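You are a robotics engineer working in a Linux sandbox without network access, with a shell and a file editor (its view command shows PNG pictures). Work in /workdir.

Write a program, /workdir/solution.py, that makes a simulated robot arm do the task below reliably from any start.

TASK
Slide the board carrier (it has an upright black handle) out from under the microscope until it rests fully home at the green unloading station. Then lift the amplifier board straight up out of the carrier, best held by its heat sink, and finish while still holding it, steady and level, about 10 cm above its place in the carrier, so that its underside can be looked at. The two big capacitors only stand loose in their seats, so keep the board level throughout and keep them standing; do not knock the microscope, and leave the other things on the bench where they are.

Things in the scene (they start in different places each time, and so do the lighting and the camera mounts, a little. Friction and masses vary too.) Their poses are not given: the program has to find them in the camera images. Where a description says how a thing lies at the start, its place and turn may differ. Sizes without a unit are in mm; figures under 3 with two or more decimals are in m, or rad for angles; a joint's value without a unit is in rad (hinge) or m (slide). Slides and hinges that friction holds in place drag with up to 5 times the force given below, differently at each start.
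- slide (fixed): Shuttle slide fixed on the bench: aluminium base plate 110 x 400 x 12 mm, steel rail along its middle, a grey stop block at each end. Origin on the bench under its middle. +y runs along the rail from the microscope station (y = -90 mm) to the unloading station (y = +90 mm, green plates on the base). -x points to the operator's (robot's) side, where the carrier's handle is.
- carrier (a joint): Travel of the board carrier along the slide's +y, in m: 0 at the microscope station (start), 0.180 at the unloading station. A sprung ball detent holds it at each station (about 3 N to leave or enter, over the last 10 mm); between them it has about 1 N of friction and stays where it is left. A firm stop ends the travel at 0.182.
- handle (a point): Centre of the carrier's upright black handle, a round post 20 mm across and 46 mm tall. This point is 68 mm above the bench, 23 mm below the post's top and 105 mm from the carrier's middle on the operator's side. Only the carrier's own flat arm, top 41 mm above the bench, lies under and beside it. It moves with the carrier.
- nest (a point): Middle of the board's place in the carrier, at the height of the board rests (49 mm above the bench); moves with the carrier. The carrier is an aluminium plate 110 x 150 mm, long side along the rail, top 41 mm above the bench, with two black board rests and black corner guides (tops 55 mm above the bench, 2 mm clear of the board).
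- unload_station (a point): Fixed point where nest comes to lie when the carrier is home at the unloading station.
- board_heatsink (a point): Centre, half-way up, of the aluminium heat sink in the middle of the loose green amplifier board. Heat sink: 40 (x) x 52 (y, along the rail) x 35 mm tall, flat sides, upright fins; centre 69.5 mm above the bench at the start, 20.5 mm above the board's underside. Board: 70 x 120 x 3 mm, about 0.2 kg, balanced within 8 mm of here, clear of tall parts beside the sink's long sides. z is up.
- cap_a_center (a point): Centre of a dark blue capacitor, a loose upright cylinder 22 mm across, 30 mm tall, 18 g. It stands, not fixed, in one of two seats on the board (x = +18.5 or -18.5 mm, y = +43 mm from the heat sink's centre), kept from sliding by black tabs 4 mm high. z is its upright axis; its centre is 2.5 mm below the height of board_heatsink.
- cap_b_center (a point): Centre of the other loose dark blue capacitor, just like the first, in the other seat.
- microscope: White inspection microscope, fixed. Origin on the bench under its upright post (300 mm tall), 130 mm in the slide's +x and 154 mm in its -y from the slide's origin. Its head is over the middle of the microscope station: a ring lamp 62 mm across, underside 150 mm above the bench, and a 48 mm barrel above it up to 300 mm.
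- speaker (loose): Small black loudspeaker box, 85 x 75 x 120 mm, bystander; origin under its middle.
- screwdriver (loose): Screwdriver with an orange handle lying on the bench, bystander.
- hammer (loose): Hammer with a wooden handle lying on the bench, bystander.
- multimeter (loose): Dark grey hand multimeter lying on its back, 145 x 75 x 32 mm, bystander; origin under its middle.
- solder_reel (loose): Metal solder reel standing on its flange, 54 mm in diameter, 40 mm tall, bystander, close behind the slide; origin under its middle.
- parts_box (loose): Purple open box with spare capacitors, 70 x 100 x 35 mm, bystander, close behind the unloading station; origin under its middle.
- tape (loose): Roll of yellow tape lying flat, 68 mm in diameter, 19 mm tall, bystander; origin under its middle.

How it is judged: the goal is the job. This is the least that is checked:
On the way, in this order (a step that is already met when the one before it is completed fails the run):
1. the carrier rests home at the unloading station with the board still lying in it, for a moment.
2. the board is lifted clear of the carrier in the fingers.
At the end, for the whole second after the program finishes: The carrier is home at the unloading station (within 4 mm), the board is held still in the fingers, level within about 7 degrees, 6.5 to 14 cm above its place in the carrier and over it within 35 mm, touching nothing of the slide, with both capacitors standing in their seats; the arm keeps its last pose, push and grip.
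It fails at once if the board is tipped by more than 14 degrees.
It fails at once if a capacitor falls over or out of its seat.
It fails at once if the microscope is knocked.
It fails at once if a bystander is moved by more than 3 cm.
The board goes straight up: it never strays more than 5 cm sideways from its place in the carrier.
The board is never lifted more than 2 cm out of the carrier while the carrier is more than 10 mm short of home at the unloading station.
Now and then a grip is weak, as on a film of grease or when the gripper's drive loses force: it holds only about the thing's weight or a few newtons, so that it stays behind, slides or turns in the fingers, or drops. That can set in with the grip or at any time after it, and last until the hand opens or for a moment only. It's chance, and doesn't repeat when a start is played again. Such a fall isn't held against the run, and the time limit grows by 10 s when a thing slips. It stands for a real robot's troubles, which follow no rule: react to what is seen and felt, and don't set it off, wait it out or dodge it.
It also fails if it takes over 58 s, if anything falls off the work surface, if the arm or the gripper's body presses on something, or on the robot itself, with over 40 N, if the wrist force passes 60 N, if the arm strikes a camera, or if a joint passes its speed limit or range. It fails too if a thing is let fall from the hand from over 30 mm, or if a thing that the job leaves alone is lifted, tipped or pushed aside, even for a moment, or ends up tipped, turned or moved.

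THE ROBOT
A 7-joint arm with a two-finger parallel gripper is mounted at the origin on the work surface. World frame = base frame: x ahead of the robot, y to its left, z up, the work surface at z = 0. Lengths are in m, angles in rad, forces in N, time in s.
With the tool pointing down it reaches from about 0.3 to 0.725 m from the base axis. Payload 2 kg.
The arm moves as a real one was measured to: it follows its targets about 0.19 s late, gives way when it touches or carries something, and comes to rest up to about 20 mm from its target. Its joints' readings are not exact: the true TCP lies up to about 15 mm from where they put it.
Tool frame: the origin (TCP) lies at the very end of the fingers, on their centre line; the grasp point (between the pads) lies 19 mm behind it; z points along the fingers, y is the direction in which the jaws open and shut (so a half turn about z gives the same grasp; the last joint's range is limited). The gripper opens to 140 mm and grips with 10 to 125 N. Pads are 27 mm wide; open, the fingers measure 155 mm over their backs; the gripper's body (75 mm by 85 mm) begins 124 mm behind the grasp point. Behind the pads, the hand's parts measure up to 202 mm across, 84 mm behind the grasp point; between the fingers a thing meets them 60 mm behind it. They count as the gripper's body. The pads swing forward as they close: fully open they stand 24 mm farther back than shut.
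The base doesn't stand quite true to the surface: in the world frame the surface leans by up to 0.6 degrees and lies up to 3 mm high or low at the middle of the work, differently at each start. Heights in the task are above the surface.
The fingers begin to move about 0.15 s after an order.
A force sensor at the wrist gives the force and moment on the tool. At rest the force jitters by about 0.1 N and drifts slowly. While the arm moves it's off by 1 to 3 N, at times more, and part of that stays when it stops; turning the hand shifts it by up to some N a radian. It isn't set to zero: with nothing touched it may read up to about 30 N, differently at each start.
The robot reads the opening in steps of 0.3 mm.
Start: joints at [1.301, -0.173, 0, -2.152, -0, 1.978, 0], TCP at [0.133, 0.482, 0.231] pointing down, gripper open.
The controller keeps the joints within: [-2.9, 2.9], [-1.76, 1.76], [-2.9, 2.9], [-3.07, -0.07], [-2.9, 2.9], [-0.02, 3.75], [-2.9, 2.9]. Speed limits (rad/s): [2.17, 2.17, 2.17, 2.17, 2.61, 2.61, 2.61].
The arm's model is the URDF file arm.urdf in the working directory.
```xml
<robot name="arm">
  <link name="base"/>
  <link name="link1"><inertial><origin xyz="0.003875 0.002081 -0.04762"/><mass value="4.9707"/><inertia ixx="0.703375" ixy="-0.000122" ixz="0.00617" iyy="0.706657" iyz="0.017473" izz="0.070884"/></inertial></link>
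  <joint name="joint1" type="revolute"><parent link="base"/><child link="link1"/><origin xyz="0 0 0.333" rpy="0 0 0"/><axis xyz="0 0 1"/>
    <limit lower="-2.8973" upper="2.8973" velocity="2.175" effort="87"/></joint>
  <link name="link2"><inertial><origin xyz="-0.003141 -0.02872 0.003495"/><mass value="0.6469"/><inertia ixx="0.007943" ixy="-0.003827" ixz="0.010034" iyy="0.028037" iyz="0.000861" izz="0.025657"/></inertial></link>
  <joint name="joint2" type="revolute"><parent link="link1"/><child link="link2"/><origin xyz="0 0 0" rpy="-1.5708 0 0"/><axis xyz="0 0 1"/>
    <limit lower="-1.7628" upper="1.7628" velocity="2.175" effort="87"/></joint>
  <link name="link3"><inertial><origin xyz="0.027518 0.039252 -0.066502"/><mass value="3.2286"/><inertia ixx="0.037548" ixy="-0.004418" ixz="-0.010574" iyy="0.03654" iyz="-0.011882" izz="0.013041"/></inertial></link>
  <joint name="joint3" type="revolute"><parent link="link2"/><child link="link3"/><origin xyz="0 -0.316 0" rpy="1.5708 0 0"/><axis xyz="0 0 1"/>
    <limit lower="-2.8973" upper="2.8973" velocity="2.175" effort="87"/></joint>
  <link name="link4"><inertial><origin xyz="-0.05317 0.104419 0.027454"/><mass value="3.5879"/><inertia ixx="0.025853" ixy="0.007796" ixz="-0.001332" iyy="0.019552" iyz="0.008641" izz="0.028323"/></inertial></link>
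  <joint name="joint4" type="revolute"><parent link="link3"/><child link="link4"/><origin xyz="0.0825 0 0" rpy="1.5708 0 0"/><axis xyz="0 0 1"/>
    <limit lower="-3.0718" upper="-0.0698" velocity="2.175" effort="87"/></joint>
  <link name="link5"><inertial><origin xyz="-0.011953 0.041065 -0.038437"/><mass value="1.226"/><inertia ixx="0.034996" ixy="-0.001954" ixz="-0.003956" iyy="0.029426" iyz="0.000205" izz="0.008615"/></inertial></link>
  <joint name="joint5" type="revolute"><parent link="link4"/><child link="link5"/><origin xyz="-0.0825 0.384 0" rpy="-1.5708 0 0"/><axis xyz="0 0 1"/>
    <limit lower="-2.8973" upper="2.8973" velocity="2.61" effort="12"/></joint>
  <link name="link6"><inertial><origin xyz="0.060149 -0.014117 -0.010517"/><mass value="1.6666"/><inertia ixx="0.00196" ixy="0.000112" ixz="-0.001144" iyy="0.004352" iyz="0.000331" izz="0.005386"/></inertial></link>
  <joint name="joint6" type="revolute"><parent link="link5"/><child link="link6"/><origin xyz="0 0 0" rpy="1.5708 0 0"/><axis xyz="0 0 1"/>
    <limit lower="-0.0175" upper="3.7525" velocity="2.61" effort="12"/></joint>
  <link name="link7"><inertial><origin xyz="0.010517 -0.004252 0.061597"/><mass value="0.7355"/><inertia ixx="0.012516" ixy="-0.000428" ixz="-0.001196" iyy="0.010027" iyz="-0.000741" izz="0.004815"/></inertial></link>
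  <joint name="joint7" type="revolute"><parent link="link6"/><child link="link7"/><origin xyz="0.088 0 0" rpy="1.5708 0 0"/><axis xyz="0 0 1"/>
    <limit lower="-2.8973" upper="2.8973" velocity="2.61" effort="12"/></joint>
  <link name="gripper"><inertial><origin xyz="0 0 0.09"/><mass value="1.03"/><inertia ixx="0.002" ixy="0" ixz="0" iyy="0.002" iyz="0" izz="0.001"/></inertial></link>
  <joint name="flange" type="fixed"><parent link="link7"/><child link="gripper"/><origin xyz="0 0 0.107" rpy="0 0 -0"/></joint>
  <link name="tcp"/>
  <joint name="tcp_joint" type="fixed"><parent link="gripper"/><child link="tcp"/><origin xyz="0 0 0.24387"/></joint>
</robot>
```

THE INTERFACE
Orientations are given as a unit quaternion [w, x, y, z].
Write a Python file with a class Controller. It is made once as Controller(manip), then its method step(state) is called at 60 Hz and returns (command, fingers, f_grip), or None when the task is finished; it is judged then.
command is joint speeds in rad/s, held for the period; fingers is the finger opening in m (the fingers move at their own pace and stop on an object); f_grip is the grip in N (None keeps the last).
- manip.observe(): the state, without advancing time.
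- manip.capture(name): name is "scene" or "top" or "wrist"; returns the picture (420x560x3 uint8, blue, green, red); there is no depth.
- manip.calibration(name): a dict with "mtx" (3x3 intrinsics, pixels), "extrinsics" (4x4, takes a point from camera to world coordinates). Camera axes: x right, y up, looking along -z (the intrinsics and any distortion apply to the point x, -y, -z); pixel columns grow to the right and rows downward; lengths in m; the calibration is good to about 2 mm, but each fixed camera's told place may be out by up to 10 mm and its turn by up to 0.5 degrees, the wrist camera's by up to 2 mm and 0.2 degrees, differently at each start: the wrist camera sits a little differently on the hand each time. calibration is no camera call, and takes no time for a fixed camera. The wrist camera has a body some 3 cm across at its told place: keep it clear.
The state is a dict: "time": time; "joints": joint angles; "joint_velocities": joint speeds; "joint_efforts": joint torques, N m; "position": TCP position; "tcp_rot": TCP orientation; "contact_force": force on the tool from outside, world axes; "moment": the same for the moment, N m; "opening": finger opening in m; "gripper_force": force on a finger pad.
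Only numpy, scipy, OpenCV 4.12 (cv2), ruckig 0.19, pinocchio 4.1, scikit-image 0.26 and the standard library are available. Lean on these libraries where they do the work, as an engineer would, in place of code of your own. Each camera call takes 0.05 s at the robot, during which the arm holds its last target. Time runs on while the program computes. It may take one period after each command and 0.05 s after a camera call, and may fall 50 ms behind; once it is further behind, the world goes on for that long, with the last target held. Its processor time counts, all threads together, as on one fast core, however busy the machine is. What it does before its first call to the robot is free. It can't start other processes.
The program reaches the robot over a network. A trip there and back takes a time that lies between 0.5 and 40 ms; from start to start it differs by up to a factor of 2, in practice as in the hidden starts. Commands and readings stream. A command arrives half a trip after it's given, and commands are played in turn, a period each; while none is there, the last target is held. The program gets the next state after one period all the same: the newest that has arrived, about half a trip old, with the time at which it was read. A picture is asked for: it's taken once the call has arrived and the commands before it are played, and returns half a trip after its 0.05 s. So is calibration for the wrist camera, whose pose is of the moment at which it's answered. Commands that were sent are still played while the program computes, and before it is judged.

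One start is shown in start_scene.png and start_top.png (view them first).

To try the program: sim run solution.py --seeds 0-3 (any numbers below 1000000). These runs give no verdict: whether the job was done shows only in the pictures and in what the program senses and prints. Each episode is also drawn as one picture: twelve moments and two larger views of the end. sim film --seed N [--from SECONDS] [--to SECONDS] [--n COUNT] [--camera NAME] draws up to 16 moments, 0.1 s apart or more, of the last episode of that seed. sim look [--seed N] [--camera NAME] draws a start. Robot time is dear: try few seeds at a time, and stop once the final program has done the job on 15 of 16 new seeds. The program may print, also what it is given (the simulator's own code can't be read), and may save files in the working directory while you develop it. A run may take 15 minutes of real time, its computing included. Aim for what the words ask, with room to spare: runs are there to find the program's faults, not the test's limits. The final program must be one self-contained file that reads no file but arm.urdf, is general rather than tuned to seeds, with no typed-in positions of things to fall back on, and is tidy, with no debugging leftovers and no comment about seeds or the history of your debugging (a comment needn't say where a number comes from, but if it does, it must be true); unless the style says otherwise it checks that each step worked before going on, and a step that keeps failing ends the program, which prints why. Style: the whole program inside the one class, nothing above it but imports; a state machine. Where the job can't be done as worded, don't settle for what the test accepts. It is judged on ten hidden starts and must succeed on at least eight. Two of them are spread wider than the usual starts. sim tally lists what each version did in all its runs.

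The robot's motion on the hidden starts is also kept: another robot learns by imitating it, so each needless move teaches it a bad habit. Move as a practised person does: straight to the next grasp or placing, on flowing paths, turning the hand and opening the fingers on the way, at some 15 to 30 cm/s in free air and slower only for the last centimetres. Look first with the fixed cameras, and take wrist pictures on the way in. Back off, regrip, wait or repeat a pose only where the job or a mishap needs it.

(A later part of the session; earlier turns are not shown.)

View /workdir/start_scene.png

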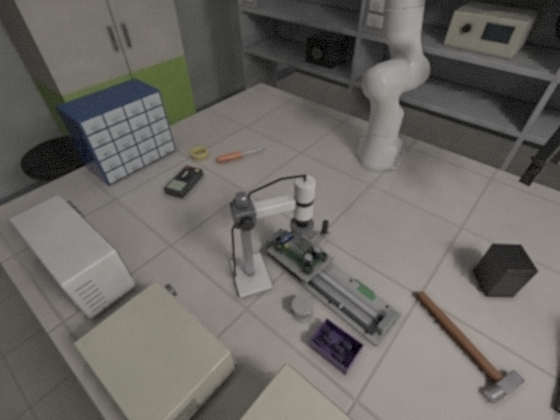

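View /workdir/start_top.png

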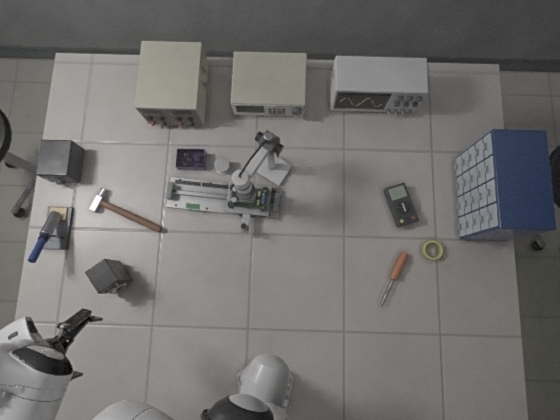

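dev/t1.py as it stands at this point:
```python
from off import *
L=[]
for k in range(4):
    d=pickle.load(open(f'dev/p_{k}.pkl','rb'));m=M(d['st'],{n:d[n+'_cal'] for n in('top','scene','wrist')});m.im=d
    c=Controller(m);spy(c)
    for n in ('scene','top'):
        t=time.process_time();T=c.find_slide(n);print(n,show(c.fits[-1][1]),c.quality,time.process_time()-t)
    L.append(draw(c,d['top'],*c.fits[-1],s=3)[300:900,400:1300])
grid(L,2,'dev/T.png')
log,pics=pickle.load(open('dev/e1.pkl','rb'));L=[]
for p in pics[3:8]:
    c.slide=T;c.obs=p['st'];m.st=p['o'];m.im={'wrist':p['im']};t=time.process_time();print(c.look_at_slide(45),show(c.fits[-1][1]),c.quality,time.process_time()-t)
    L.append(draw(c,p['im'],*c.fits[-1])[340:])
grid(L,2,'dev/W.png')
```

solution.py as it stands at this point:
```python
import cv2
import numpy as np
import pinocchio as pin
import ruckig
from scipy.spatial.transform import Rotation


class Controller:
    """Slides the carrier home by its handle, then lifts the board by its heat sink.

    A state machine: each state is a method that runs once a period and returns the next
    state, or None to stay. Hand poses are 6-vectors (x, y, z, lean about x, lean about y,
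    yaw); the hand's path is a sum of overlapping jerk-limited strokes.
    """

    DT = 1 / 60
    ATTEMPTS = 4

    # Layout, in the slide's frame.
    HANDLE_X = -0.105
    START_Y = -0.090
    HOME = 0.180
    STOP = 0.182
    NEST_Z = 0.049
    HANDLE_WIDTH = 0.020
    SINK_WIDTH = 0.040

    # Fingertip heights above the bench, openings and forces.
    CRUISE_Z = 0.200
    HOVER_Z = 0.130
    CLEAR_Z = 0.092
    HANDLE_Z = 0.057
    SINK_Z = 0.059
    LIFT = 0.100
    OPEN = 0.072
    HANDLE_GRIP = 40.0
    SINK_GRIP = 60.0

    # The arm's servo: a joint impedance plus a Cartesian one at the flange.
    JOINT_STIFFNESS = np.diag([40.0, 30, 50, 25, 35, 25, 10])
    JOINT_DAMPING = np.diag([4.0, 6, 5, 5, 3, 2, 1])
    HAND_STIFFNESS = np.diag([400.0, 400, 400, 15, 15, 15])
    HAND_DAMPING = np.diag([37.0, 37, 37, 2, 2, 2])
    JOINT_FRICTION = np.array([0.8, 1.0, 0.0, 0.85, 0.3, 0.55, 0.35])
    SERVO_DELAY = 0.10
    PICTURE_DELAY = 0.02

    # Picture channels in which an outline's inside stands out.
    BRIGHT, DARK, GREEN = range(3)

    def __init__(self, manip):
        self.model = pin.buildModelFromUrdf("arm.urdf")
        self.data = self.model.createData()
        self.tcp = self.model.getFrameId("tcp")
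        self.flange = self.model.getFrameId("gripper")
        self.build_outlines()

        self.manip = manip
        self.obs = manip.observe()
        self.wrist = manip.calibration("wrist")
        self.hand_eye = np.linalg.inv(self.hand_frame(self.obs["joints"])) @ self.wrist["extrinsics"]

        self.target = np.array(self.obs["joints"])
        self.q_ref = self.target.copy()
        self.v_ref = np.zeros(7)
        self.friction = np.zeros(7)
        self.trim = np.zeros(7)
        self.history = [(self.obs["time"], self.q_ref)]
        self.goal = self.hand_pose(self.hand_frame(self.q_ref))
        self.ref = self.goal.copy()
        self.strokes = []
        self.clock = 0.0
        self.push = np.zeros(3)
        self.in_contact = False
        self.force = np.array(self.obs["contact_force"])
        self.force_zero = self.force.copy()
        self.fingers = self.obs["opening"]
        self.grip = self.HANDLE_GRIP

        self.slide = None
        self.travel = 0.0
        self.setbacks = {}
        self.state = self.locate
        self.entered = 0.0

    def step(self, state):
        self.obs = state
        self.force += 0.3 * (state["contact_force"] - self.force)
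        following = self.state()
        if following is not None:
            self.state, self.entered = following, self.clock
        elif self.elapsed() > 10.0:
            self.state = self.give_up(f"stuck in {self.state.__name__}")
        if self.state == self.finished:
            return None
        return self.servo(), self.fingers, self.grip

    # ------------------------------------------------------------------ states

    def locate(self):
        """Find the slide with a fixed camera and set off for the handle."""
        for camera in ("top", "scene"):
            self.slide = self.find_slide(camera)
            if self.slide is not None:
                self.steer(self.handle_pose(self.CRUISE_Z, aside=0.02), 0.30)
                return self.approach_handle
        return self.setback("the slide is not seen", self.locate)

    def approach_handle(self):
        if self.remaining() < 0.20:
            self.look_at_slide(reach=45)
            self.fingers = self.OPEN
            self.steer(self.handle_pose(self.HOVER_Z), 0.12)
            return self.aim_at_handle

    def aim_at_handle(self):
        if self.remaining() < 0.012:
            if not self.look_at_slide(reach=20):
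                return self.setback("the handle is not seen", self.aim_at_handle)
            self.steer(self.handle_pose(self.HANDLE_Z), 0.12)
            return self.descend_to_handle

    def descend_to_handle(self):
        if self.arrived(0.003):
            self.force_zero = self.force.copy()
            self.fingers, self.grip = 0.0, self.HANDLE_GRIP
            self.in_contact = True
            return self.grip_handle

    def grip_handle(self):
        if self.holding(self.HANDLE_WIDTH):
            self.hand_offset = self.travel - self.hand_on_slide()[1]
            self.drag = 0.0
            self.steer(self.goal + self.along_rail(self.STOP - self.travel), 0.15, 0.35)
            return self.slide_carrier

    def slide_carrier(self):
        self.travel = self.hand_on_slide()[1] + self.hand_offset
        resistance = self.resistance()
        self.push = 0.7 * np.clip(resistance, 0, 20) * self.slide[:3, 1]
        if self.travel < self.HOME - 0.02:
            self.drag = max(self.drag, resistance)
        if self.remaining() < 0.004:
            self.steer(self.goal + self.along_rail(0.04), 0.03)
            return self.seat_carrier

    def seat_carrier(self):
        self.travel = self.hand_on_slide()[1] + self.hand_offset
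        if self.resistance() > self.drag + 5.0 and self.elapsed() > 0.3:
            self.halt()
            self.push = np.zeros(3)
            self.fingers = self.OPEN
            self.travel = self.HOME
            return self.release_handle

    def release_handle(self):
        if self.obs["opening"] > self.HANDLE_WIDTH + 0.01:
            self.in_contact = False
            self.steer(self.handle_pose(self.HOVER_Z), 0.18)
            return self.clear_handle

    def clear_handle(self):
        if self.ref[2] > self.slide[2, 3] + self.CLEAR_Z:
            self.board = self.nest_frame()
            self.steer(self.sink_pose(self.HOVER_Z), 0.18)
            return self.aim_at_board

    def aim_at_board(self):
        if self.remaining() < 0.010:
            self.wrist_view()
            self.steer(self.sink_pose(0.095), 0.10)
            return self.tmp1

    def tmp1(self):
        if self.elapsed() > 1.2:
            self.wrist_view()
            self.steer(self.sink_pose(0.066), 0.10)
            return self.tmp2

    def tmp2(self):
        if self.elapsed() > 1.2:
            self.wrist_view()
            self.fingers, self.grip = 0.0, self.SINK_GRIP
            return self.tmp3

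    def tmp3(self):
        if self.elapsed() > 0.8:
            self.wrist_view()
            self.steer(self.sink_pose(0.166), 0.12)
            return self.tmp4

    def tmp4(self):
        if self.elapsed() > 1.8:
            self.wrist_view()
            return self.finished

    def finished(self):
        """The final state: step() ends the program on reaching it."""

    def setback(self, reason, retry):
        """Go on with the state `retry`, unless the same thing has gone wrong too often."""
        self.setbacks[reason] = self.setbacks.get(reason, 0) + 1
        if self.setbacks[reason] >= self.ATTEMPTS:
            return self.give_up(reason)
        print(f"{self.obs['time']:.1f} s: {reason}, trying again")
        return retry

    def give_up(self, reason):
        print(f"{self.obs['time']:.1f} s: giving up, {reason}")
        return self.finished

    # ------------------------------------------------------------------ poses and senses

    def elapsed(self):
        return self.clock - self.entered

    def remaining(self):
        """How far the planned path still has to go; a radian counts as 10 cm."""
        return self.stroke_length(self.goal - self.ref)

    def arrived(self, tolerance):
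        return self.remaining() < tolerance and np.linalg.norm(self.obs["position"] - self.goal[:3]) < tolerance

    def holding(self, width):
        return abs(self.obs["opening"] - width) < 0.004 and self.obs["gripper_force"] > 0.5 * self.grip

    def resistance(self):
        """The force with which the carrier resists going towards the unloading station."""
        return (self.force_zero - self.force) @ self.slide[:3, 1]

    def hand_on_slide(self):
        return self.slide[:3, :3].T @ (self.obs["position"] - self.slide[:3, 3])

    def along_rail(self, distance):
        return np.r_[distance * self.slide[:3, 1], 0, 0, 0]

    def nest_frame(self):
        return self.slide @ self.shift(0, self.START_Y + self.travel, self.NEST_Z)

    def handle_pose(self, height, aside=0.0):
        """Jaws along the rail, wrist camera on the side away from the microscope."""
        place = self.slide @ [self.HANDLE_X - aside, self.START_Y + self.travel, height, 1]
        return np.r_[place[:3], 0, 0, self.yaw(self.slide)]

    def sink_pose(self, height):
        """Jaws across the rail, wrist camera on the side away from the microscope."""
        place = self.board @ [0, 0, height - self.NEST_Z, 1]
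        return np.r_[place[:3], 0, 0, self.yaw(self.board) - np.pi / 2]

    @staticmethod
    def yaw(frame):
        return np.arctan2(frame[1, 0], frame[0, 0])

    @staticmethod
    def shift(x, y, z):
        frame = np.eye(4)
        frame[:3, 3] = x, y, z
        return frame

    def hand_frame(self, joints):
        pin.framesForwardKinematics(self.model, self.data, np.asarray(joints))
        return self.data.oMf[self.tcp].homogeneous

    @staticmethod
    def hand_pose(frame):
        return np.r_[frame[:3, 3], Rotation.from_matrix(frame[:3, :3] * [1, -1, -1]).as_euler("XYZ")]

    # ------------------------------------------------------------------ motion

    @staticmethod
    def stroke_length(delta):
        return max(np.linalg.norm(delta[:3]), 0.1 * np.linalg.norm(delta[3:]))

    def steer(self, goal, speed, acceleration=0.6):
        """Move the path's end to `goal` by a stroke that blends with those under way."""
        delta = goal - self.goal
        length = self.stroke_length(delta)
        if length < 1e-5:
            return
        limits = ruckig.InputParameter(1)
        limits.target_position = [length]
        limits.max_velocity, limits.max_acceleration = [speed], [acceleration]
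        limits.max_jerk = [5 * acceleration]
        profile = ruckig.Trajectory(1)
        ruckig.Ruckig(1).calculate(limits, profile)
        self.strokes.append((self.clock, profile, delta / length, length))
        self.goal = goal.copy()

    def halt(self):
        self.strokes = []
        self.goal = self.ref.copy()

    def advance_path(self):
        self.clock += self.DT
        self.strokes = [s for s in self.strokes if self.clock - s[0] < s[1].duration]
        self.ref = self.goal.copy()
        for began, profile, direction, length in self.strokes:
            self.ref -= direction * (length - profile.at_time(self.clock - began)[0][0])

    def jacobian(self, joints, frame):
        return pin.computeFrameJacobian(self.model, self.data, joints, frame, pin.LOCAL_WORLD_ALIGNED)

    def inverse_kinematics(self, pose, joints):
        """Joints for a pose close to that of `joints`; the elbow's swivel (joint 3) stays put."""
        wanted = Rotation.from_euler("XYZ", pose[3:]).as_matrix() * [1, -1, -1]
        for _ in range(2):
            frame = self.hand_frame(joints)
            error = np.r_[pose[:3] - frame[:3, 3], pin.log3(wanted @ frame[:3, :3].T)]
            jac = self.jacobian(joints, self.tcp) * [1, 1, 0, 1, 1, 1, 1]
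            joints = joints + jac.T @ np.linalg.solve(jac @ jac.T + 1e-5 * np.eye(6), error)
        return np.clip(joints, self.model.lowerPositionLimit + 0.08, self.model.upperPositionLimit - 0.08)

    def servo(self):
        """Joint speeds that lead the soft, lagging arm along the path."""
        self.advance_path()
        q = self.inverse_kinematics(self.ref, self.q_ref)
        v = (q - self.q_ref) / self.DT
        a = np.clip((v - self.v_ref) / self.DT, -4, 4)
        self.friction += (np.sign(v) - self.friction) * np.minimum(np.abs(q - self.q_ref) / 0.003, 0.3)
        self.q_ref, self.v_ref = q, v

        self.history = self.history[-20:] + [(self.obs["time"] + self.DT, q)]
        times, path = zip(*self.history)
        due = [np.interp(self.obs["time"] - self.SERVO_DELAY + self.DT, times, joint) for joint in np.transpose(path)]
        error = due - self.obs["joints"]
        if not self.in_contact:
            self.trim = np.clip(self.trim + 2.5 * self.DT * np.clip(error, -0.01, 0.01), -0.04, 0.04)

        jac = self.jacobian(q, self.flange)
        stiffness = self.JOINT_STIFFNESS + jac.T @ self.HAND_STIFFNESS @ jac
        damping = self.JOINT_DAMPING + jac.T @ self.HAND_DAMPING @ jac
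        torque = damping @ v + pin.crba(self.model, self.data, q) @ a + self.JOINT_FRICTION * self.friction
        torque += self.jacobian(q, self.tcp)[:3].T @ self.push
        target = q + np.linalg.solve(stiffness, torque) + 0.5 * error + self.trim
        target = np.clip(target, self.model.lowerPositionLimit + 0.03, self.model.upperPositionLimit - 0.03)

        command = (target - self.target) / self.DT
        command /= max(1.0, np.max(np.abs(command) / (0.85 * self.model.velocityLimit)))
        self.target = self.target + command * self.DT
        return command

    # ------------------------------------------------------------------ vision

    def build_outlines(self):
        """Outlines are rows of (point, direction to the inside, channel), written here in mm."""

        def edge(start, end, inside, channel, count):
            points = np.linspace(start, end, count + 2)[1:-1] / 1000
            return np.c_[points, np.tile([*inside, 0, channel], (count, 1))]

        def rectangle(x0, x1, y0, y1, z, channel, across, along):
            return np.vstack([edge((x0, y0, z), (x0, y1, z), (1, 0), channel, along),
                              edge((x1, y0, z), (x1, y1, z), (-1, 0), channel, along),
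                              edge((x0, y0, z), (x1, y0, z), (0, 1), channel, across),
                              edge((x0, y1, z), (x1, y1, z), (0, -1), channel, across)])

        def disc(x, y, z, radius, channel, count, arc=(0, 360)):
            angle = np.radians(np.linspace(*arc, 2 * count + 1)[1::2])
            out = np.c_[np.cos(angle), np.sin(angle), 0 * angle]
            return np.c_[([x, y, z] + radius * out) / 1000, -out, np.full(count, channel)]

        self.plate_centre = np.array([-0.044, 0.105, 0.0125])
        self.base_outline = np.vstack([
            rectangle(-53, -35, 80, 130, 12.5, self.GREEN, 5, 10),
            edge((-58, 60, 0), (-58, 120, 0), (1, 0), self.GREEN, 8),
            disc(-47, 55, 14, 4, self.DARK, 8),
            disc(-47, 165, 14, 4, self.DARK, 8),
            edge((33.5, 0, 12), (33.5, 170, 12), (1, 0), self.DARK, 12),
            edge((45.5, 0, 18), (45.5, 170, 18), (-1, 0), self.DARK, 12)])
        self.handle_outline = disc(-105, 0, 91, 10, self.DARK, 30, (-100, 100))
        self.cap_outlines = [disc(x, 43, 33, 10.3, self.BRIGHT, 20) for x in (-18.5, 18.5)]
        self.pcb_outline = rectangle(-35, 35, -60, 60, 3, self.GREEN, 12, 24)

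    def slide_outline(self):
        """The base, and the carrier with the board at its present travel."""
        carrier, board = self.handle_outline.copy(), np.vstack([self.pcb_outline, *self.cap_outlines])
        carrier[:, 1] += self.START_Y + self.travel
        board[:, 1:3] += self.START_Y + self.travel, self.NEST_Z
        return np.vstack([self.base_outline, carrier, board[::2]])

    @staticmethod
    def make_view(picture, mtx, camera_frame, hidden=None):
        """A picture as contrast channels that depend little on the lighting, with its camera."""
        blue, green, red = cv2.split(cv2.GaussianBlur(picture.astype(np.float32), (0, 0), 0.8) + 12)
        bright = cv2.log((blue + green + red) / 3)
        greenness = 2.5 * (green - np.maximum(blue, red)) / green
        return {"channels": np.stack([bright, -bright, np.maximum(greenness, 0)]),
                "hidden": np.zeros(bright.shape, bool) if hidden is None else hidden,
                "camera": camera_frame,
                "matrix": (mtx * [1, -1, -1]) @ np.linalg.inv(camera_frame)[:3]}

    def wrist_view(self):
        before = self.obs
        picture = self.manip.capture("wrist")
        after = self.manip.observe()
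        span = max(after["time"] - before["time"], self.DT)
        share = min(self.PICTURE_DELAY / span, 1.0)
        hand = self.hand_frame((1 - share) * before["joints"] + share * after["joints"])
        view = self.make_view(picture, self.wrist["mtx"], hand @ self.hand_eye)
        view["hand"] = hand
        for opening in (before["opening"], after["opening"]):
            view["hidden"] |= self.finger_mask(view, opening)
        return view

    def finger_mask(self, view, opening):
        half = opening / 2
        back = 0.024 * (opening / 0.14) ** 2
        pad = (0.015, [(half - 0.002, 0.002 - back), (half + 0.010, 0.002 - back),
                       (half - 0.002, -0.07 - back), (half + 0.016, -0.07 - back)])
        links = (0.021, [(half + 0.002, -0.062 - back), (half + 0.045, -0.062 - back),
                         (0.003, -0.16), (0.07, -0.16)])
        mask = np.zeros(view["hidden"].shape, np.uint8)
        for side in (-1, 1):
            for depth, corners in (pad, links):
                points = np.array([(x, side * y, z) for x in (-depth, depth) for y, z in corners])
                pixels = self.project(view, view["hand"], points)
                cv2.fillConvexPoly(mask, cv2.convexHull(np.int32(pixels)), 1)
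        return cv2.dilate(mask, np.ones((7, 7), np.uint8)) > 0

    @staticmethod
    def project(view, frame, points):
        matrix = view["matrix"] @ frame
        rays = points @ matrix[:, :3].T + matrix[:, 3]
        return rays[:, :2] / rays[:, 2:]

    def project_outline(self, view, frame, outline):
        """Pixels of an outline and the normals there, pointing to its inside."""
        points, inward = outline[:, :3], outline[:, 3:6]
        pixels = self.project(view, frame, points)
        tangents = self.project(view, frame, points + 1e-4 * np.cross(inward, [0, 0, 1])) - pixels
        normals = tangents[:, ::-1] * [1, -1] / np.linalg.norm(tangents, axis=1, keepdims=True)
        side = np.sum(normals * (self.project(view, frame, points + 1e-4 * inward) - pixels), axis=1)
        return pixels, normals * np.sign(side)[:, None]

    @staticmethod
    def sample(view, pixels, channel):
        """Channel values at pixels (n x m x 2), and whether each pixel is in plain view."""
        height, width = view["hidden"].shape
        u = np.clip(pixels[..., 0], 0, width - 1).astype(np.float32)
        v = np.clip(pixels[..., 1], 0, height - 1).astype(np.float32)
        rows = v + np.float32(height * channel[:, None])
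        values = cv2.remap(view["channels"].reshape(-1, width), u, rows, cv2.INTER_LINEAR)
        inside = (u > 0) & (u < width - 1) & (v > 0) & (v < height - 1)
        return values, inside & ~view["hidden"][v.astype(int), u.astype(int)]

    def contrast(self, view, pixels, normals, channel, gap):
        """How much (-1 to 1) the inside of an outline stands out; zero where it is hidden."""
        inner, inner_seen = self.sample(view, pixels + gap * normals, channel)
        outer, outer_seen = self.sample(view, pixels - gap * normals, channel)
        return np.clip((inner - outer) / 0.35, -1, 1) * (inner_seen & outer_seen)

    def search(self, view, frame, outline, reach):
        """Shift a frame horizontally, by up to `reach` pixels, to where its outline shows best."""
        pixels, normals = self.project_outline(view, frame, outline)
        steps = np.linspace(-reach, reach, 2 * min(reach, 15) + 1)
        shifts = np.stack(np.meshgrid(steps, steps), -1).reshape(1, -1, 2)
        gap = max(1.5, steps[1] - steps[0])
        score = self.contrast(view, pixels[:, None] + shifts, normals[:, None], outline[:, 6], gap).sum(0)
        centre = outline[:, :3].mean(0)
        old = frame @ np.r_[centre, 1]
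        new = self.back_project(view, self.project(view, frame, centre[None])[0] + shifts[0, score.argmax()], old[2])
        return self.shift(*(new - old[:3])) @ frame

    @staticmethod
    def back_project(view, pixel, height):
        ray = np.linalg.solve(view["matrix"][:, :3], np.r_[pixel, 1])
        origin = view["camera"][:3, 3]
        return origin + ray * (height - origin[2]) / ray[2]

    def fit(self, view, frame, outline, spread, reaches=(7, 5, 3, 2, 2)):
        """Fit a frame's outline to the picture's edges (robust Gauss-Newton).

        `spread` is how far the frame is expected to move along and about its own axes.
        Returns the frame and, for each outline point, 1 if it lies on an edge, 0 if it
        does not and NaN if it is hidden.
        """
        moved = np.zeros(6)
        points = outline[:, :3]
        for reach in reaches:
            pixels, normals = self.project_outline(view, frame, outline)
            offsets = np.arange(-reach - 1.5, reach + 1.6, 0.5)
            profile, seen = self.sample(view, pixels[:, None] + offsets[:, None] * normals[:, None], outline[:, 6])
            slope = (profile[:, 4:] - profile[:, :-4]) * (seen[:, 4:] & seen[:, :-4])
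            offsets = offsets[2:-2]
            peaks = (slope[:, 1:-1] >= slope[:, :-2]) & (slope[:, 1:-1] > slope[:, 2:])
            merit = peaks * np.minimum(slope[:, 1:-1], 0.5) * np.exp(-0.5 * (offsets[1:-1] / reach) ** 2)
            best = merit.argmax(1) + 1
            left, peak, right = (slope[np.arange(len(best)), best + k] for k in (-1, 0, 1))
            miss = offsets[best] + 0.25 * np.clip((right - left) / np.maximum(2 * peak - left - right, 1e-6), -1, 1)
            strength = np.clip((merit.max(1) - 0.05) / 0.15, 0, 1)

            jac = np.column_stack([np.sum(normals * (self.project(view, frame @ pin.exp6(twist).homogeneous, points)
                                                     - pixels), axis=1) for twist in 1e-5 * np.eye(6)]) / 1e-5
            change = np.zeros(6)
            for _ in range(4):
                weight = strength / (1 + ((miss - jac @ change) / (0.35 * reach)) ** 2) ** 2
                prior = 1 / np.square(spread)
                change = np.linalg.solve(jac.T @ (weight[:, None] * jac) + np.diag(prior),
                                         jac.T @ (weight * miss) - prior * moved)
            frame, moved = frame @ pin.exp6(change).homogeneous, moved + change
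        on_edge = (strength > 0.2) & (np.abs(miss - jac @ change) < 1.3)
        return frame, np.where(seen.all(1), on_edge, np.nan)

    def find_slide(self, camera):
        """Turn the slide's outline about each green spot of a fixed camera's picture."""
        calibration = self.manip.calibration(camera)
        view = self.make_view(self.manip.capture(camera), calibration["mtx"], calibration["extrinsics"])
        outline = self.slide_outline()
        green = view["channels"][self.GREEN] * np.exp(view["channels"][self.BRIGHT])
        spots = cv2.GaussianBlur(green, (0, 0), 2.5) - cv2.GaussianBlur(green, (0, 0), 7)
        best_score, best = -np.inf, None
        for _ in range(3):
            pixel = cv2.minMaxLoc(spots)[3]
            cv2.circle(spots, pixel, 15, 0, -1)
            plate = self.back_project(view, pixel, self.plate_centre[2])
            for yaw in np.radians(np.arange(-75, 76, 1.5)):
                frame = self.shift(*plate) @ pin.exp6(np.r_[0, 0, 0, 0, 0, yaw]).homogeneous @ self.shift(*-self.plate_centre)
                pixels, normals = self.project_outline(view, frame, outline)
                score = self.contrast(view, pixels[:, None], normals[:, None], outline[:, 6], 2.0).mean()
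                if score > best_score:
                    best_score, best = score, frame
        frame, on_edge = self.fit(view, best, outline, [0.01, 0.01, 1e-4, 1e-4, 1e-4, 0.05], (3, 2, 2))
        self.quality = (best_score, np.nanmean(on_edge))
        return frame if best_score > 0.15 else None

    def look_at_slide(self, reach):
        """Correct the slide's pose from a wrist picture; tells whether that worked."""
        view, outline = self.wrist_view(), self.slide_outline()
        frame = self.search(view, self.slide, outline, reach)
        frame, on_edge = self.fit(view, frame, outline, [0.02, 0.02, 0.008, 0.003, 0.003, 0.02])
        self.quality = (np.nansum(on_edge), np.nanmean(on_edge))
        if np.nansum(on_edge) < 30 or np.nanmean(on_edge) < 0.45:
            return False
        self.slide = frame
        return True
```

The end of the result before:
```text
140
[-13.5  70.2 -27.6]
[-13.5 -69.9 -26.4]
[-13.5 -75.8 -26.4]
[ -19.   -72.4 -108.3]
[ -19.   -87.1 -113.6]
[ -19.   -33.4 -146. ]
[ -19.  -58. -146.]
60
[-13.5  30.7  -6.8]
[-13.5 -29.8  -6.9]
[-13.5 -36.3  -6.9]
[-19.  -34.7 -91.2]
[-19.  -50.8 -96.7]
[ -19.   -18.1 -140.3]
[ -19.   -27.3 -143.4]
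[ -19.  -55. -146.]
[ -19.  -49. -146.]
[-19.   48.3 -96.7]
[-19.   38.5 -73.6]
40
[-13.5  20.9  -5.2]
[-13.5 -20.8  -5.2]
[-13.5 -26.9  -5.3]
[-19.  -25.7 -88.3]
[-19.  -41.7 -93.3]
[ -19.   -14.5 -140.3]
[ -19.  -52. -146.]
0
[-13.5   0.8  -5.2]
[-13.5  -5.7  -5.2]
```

```bash
cd /workdir; python - <<'E'
s=open('solution.py').read()
a=s.index("        pad = (0.015");b=s.index("        mask = np.zeros(view")
s=s[:a]+'''        pad = (0.0135, [(half, -0.003 - back), (half + 0.007, -0.003 - back),
                        (half, -0.07 - back), (half + 0.015, -0.07 - back)])
        links = (0.019, [(half + 0.001, -0.080 - back), (half + 0.026, -0.087 - back),
                         (0.008 + 0.3 * half, -0.147), (0.052 + 0.3 * half, -0.147)])
'''+s[b:]
s=s.replace("[0.02, 0.02, 0.008, 0.003, 0.003, 0.02]","[0.02, 0.02, 0.008, 0.015, 0.015, 0.02]")
open('solution.py','w').write(s)
E
python dev/t1.py | tail -5
```

View /workdir/dev/W.png

```text
True [541.4  23.2   2.1   0.1  -1.3   0.3] (np.float64(113.0), np.float64(0.7583892617449665)) 0.04661887900000039
True [543.   22.5  -1.9   0.1  -0.4   1.4] (np.float64(57.0), np.float64(0.7916666666666666)) 0.04735817000000031
True [542.7  23.7  -4.5  -0.2  -0.2   1.3] (np.float64(62.0), np.float64(0.6595744680851063)) 0.04895195100000027
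True [540.4  22.8  -2.3   0.5  -0.9   0.8] (np.float64(73.0), np.float64(0.8202247191011236)) 0.054413845000000016
False [540.2  25.5   0.5   0.    0.1   1.3] (np.float64(26.0), np.float64(0.8666666666666667)) 0.06459080799999972
```

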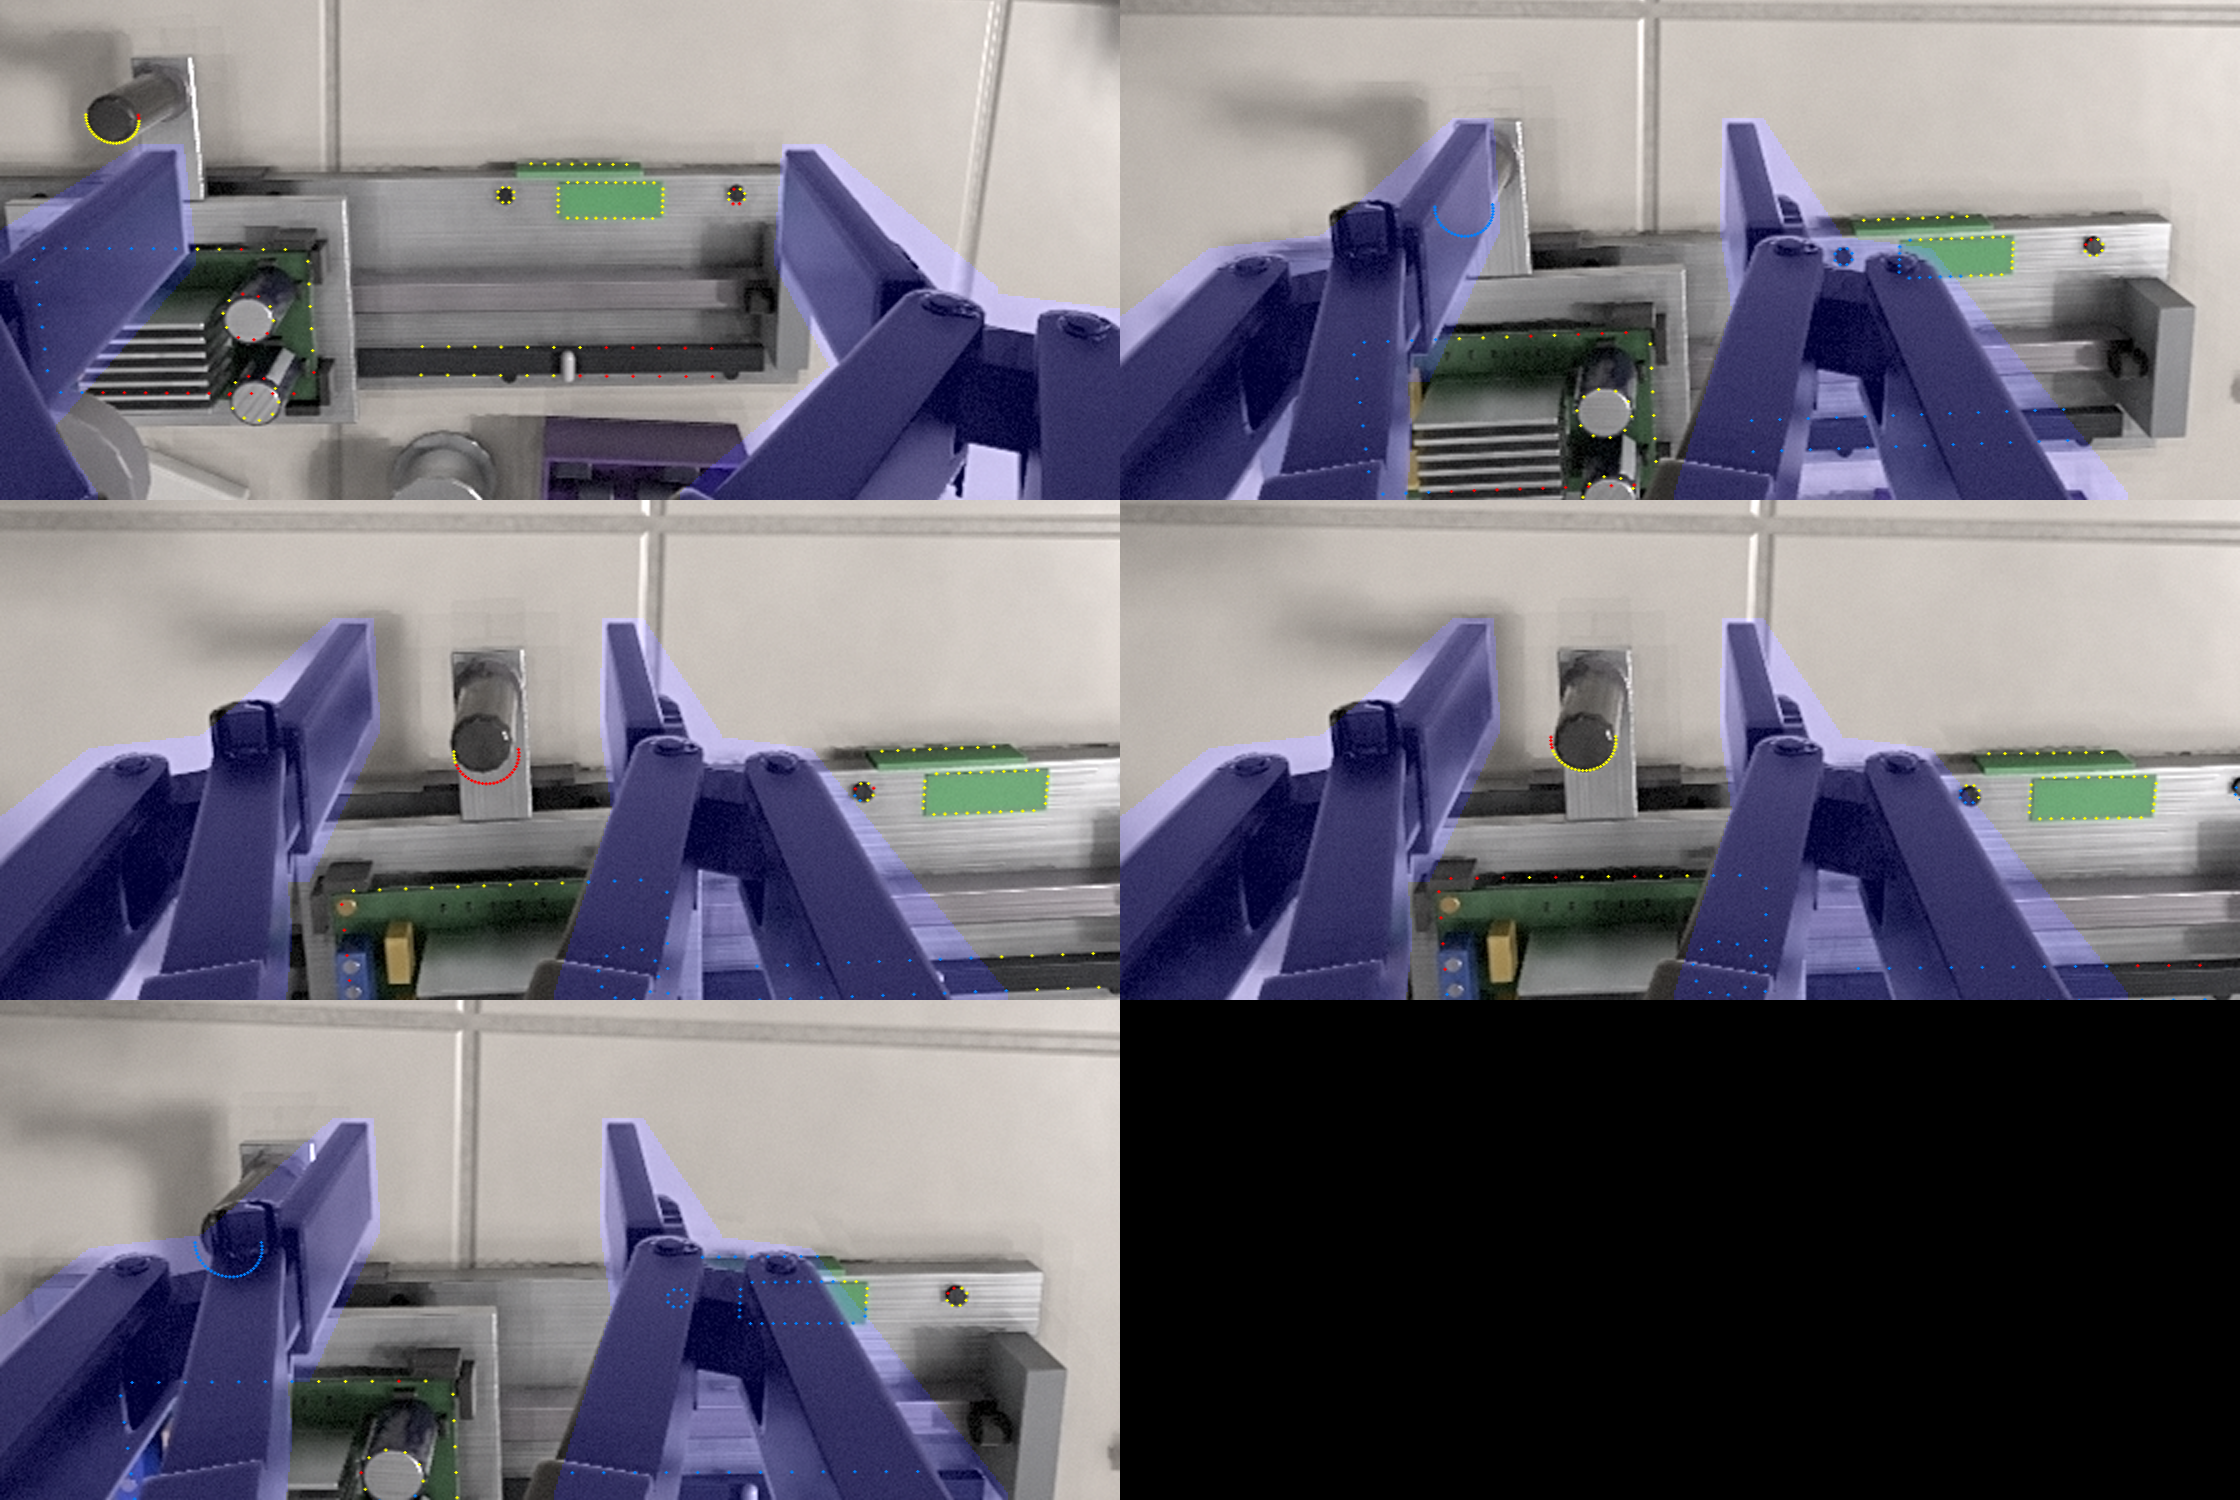

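```bash
cd /workdir; python - <<'E'
s=open('solution.py').read()
s=s.replace('''        self.handle_outline = disc(-105, 0, 91, 10, self.DARK, 30, (-100, 100))
''','''        self.carrier_outline = np.vstack([
            disc(-105, 0, 91, 10, self.DARK, 30, (-100, 100)),
            edge((-55, -75, 41), (-55, -15, 41), (1, 0), self.BRIGHT, 8),
            edge((-55, 15, 41), (-55, 75, 41), (1, 0), self.BRIGHT, 8)])
''')
a=s.index("    def slide_outline");b=s.index("    @staticmethod\n    def make_view")
s=s[:a]+'''    def slide_outline(self, with_board=False):
        """The base and the carrier at its present travel; the board has play, so is a rough cue only."""
        parts = [self.base_outline, self.carrier_outline + [0, self.START_Y + self.travel, 0, 0, 0, 0, 0]]
        if with_board:
            board = np.vstack([self.pcb_outline, *self.cap_outlines])[::2]
            parts.append(board + [0, self.START_Y + self.travel, self.NEST_Z, 0, 0, 0, 0])
        return np.vstack(parts)

'''+s[b:]
s=s.replace('''        outline = self.slide_outline()
        green''','''        outline = self.slide_outline(with_board=True)
        green''')
s=s.replace('''        view, outline = self.wrist_view(), self.slide_outline()
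        frame = self.search(view, self.slide, outline, reach)
        frame, on_edge = self.fit(view, frame, outline, ''','''        view = self.wrist_view()
        frame = self.search(view, self.slide, self.slide_outline(with_board=True), reach)
        frame, on_edge = self.fit(view, frame, self.slide_outline(), ''')
s=s.replace("reaches=(7, 5, 3, 2, 2)","reaches=(10, 7, 4, 2, 2)")
open('solution.py','w').write(s)
E
python dev/t1.py | tail -5
```

View /workdir/dev/W.png

```text
True [541.6  23.3   1.6   0.4  -1.4   0.5] (np.float64(99.0), np.float64(0.8389830508474576)) 0.05455092500000003
True [546.7  27.2 -15.7  -0.1  -0.6   0. ] (np.float64(41.0), np.float64(0.7321428571428571)) 0.055039311999999896
True [541.5  22.4  -2.8   0.6  -1.4   1.1] (np.float64(75.0), np.float64(0.8620689655172413)) 0.05989030900000003
True [535.4  26.1  -5.1  -0.2  -0.2   3.3] (np.float64(45.0), np.float64(0.4891304347826087)) 0.06548069900000009
False [539.2  25.7  -1.9   0.5  -0.2   0.8] (np.float64(21.0), np.float64(0.9545454545454546)) 0.07309152300000044
```

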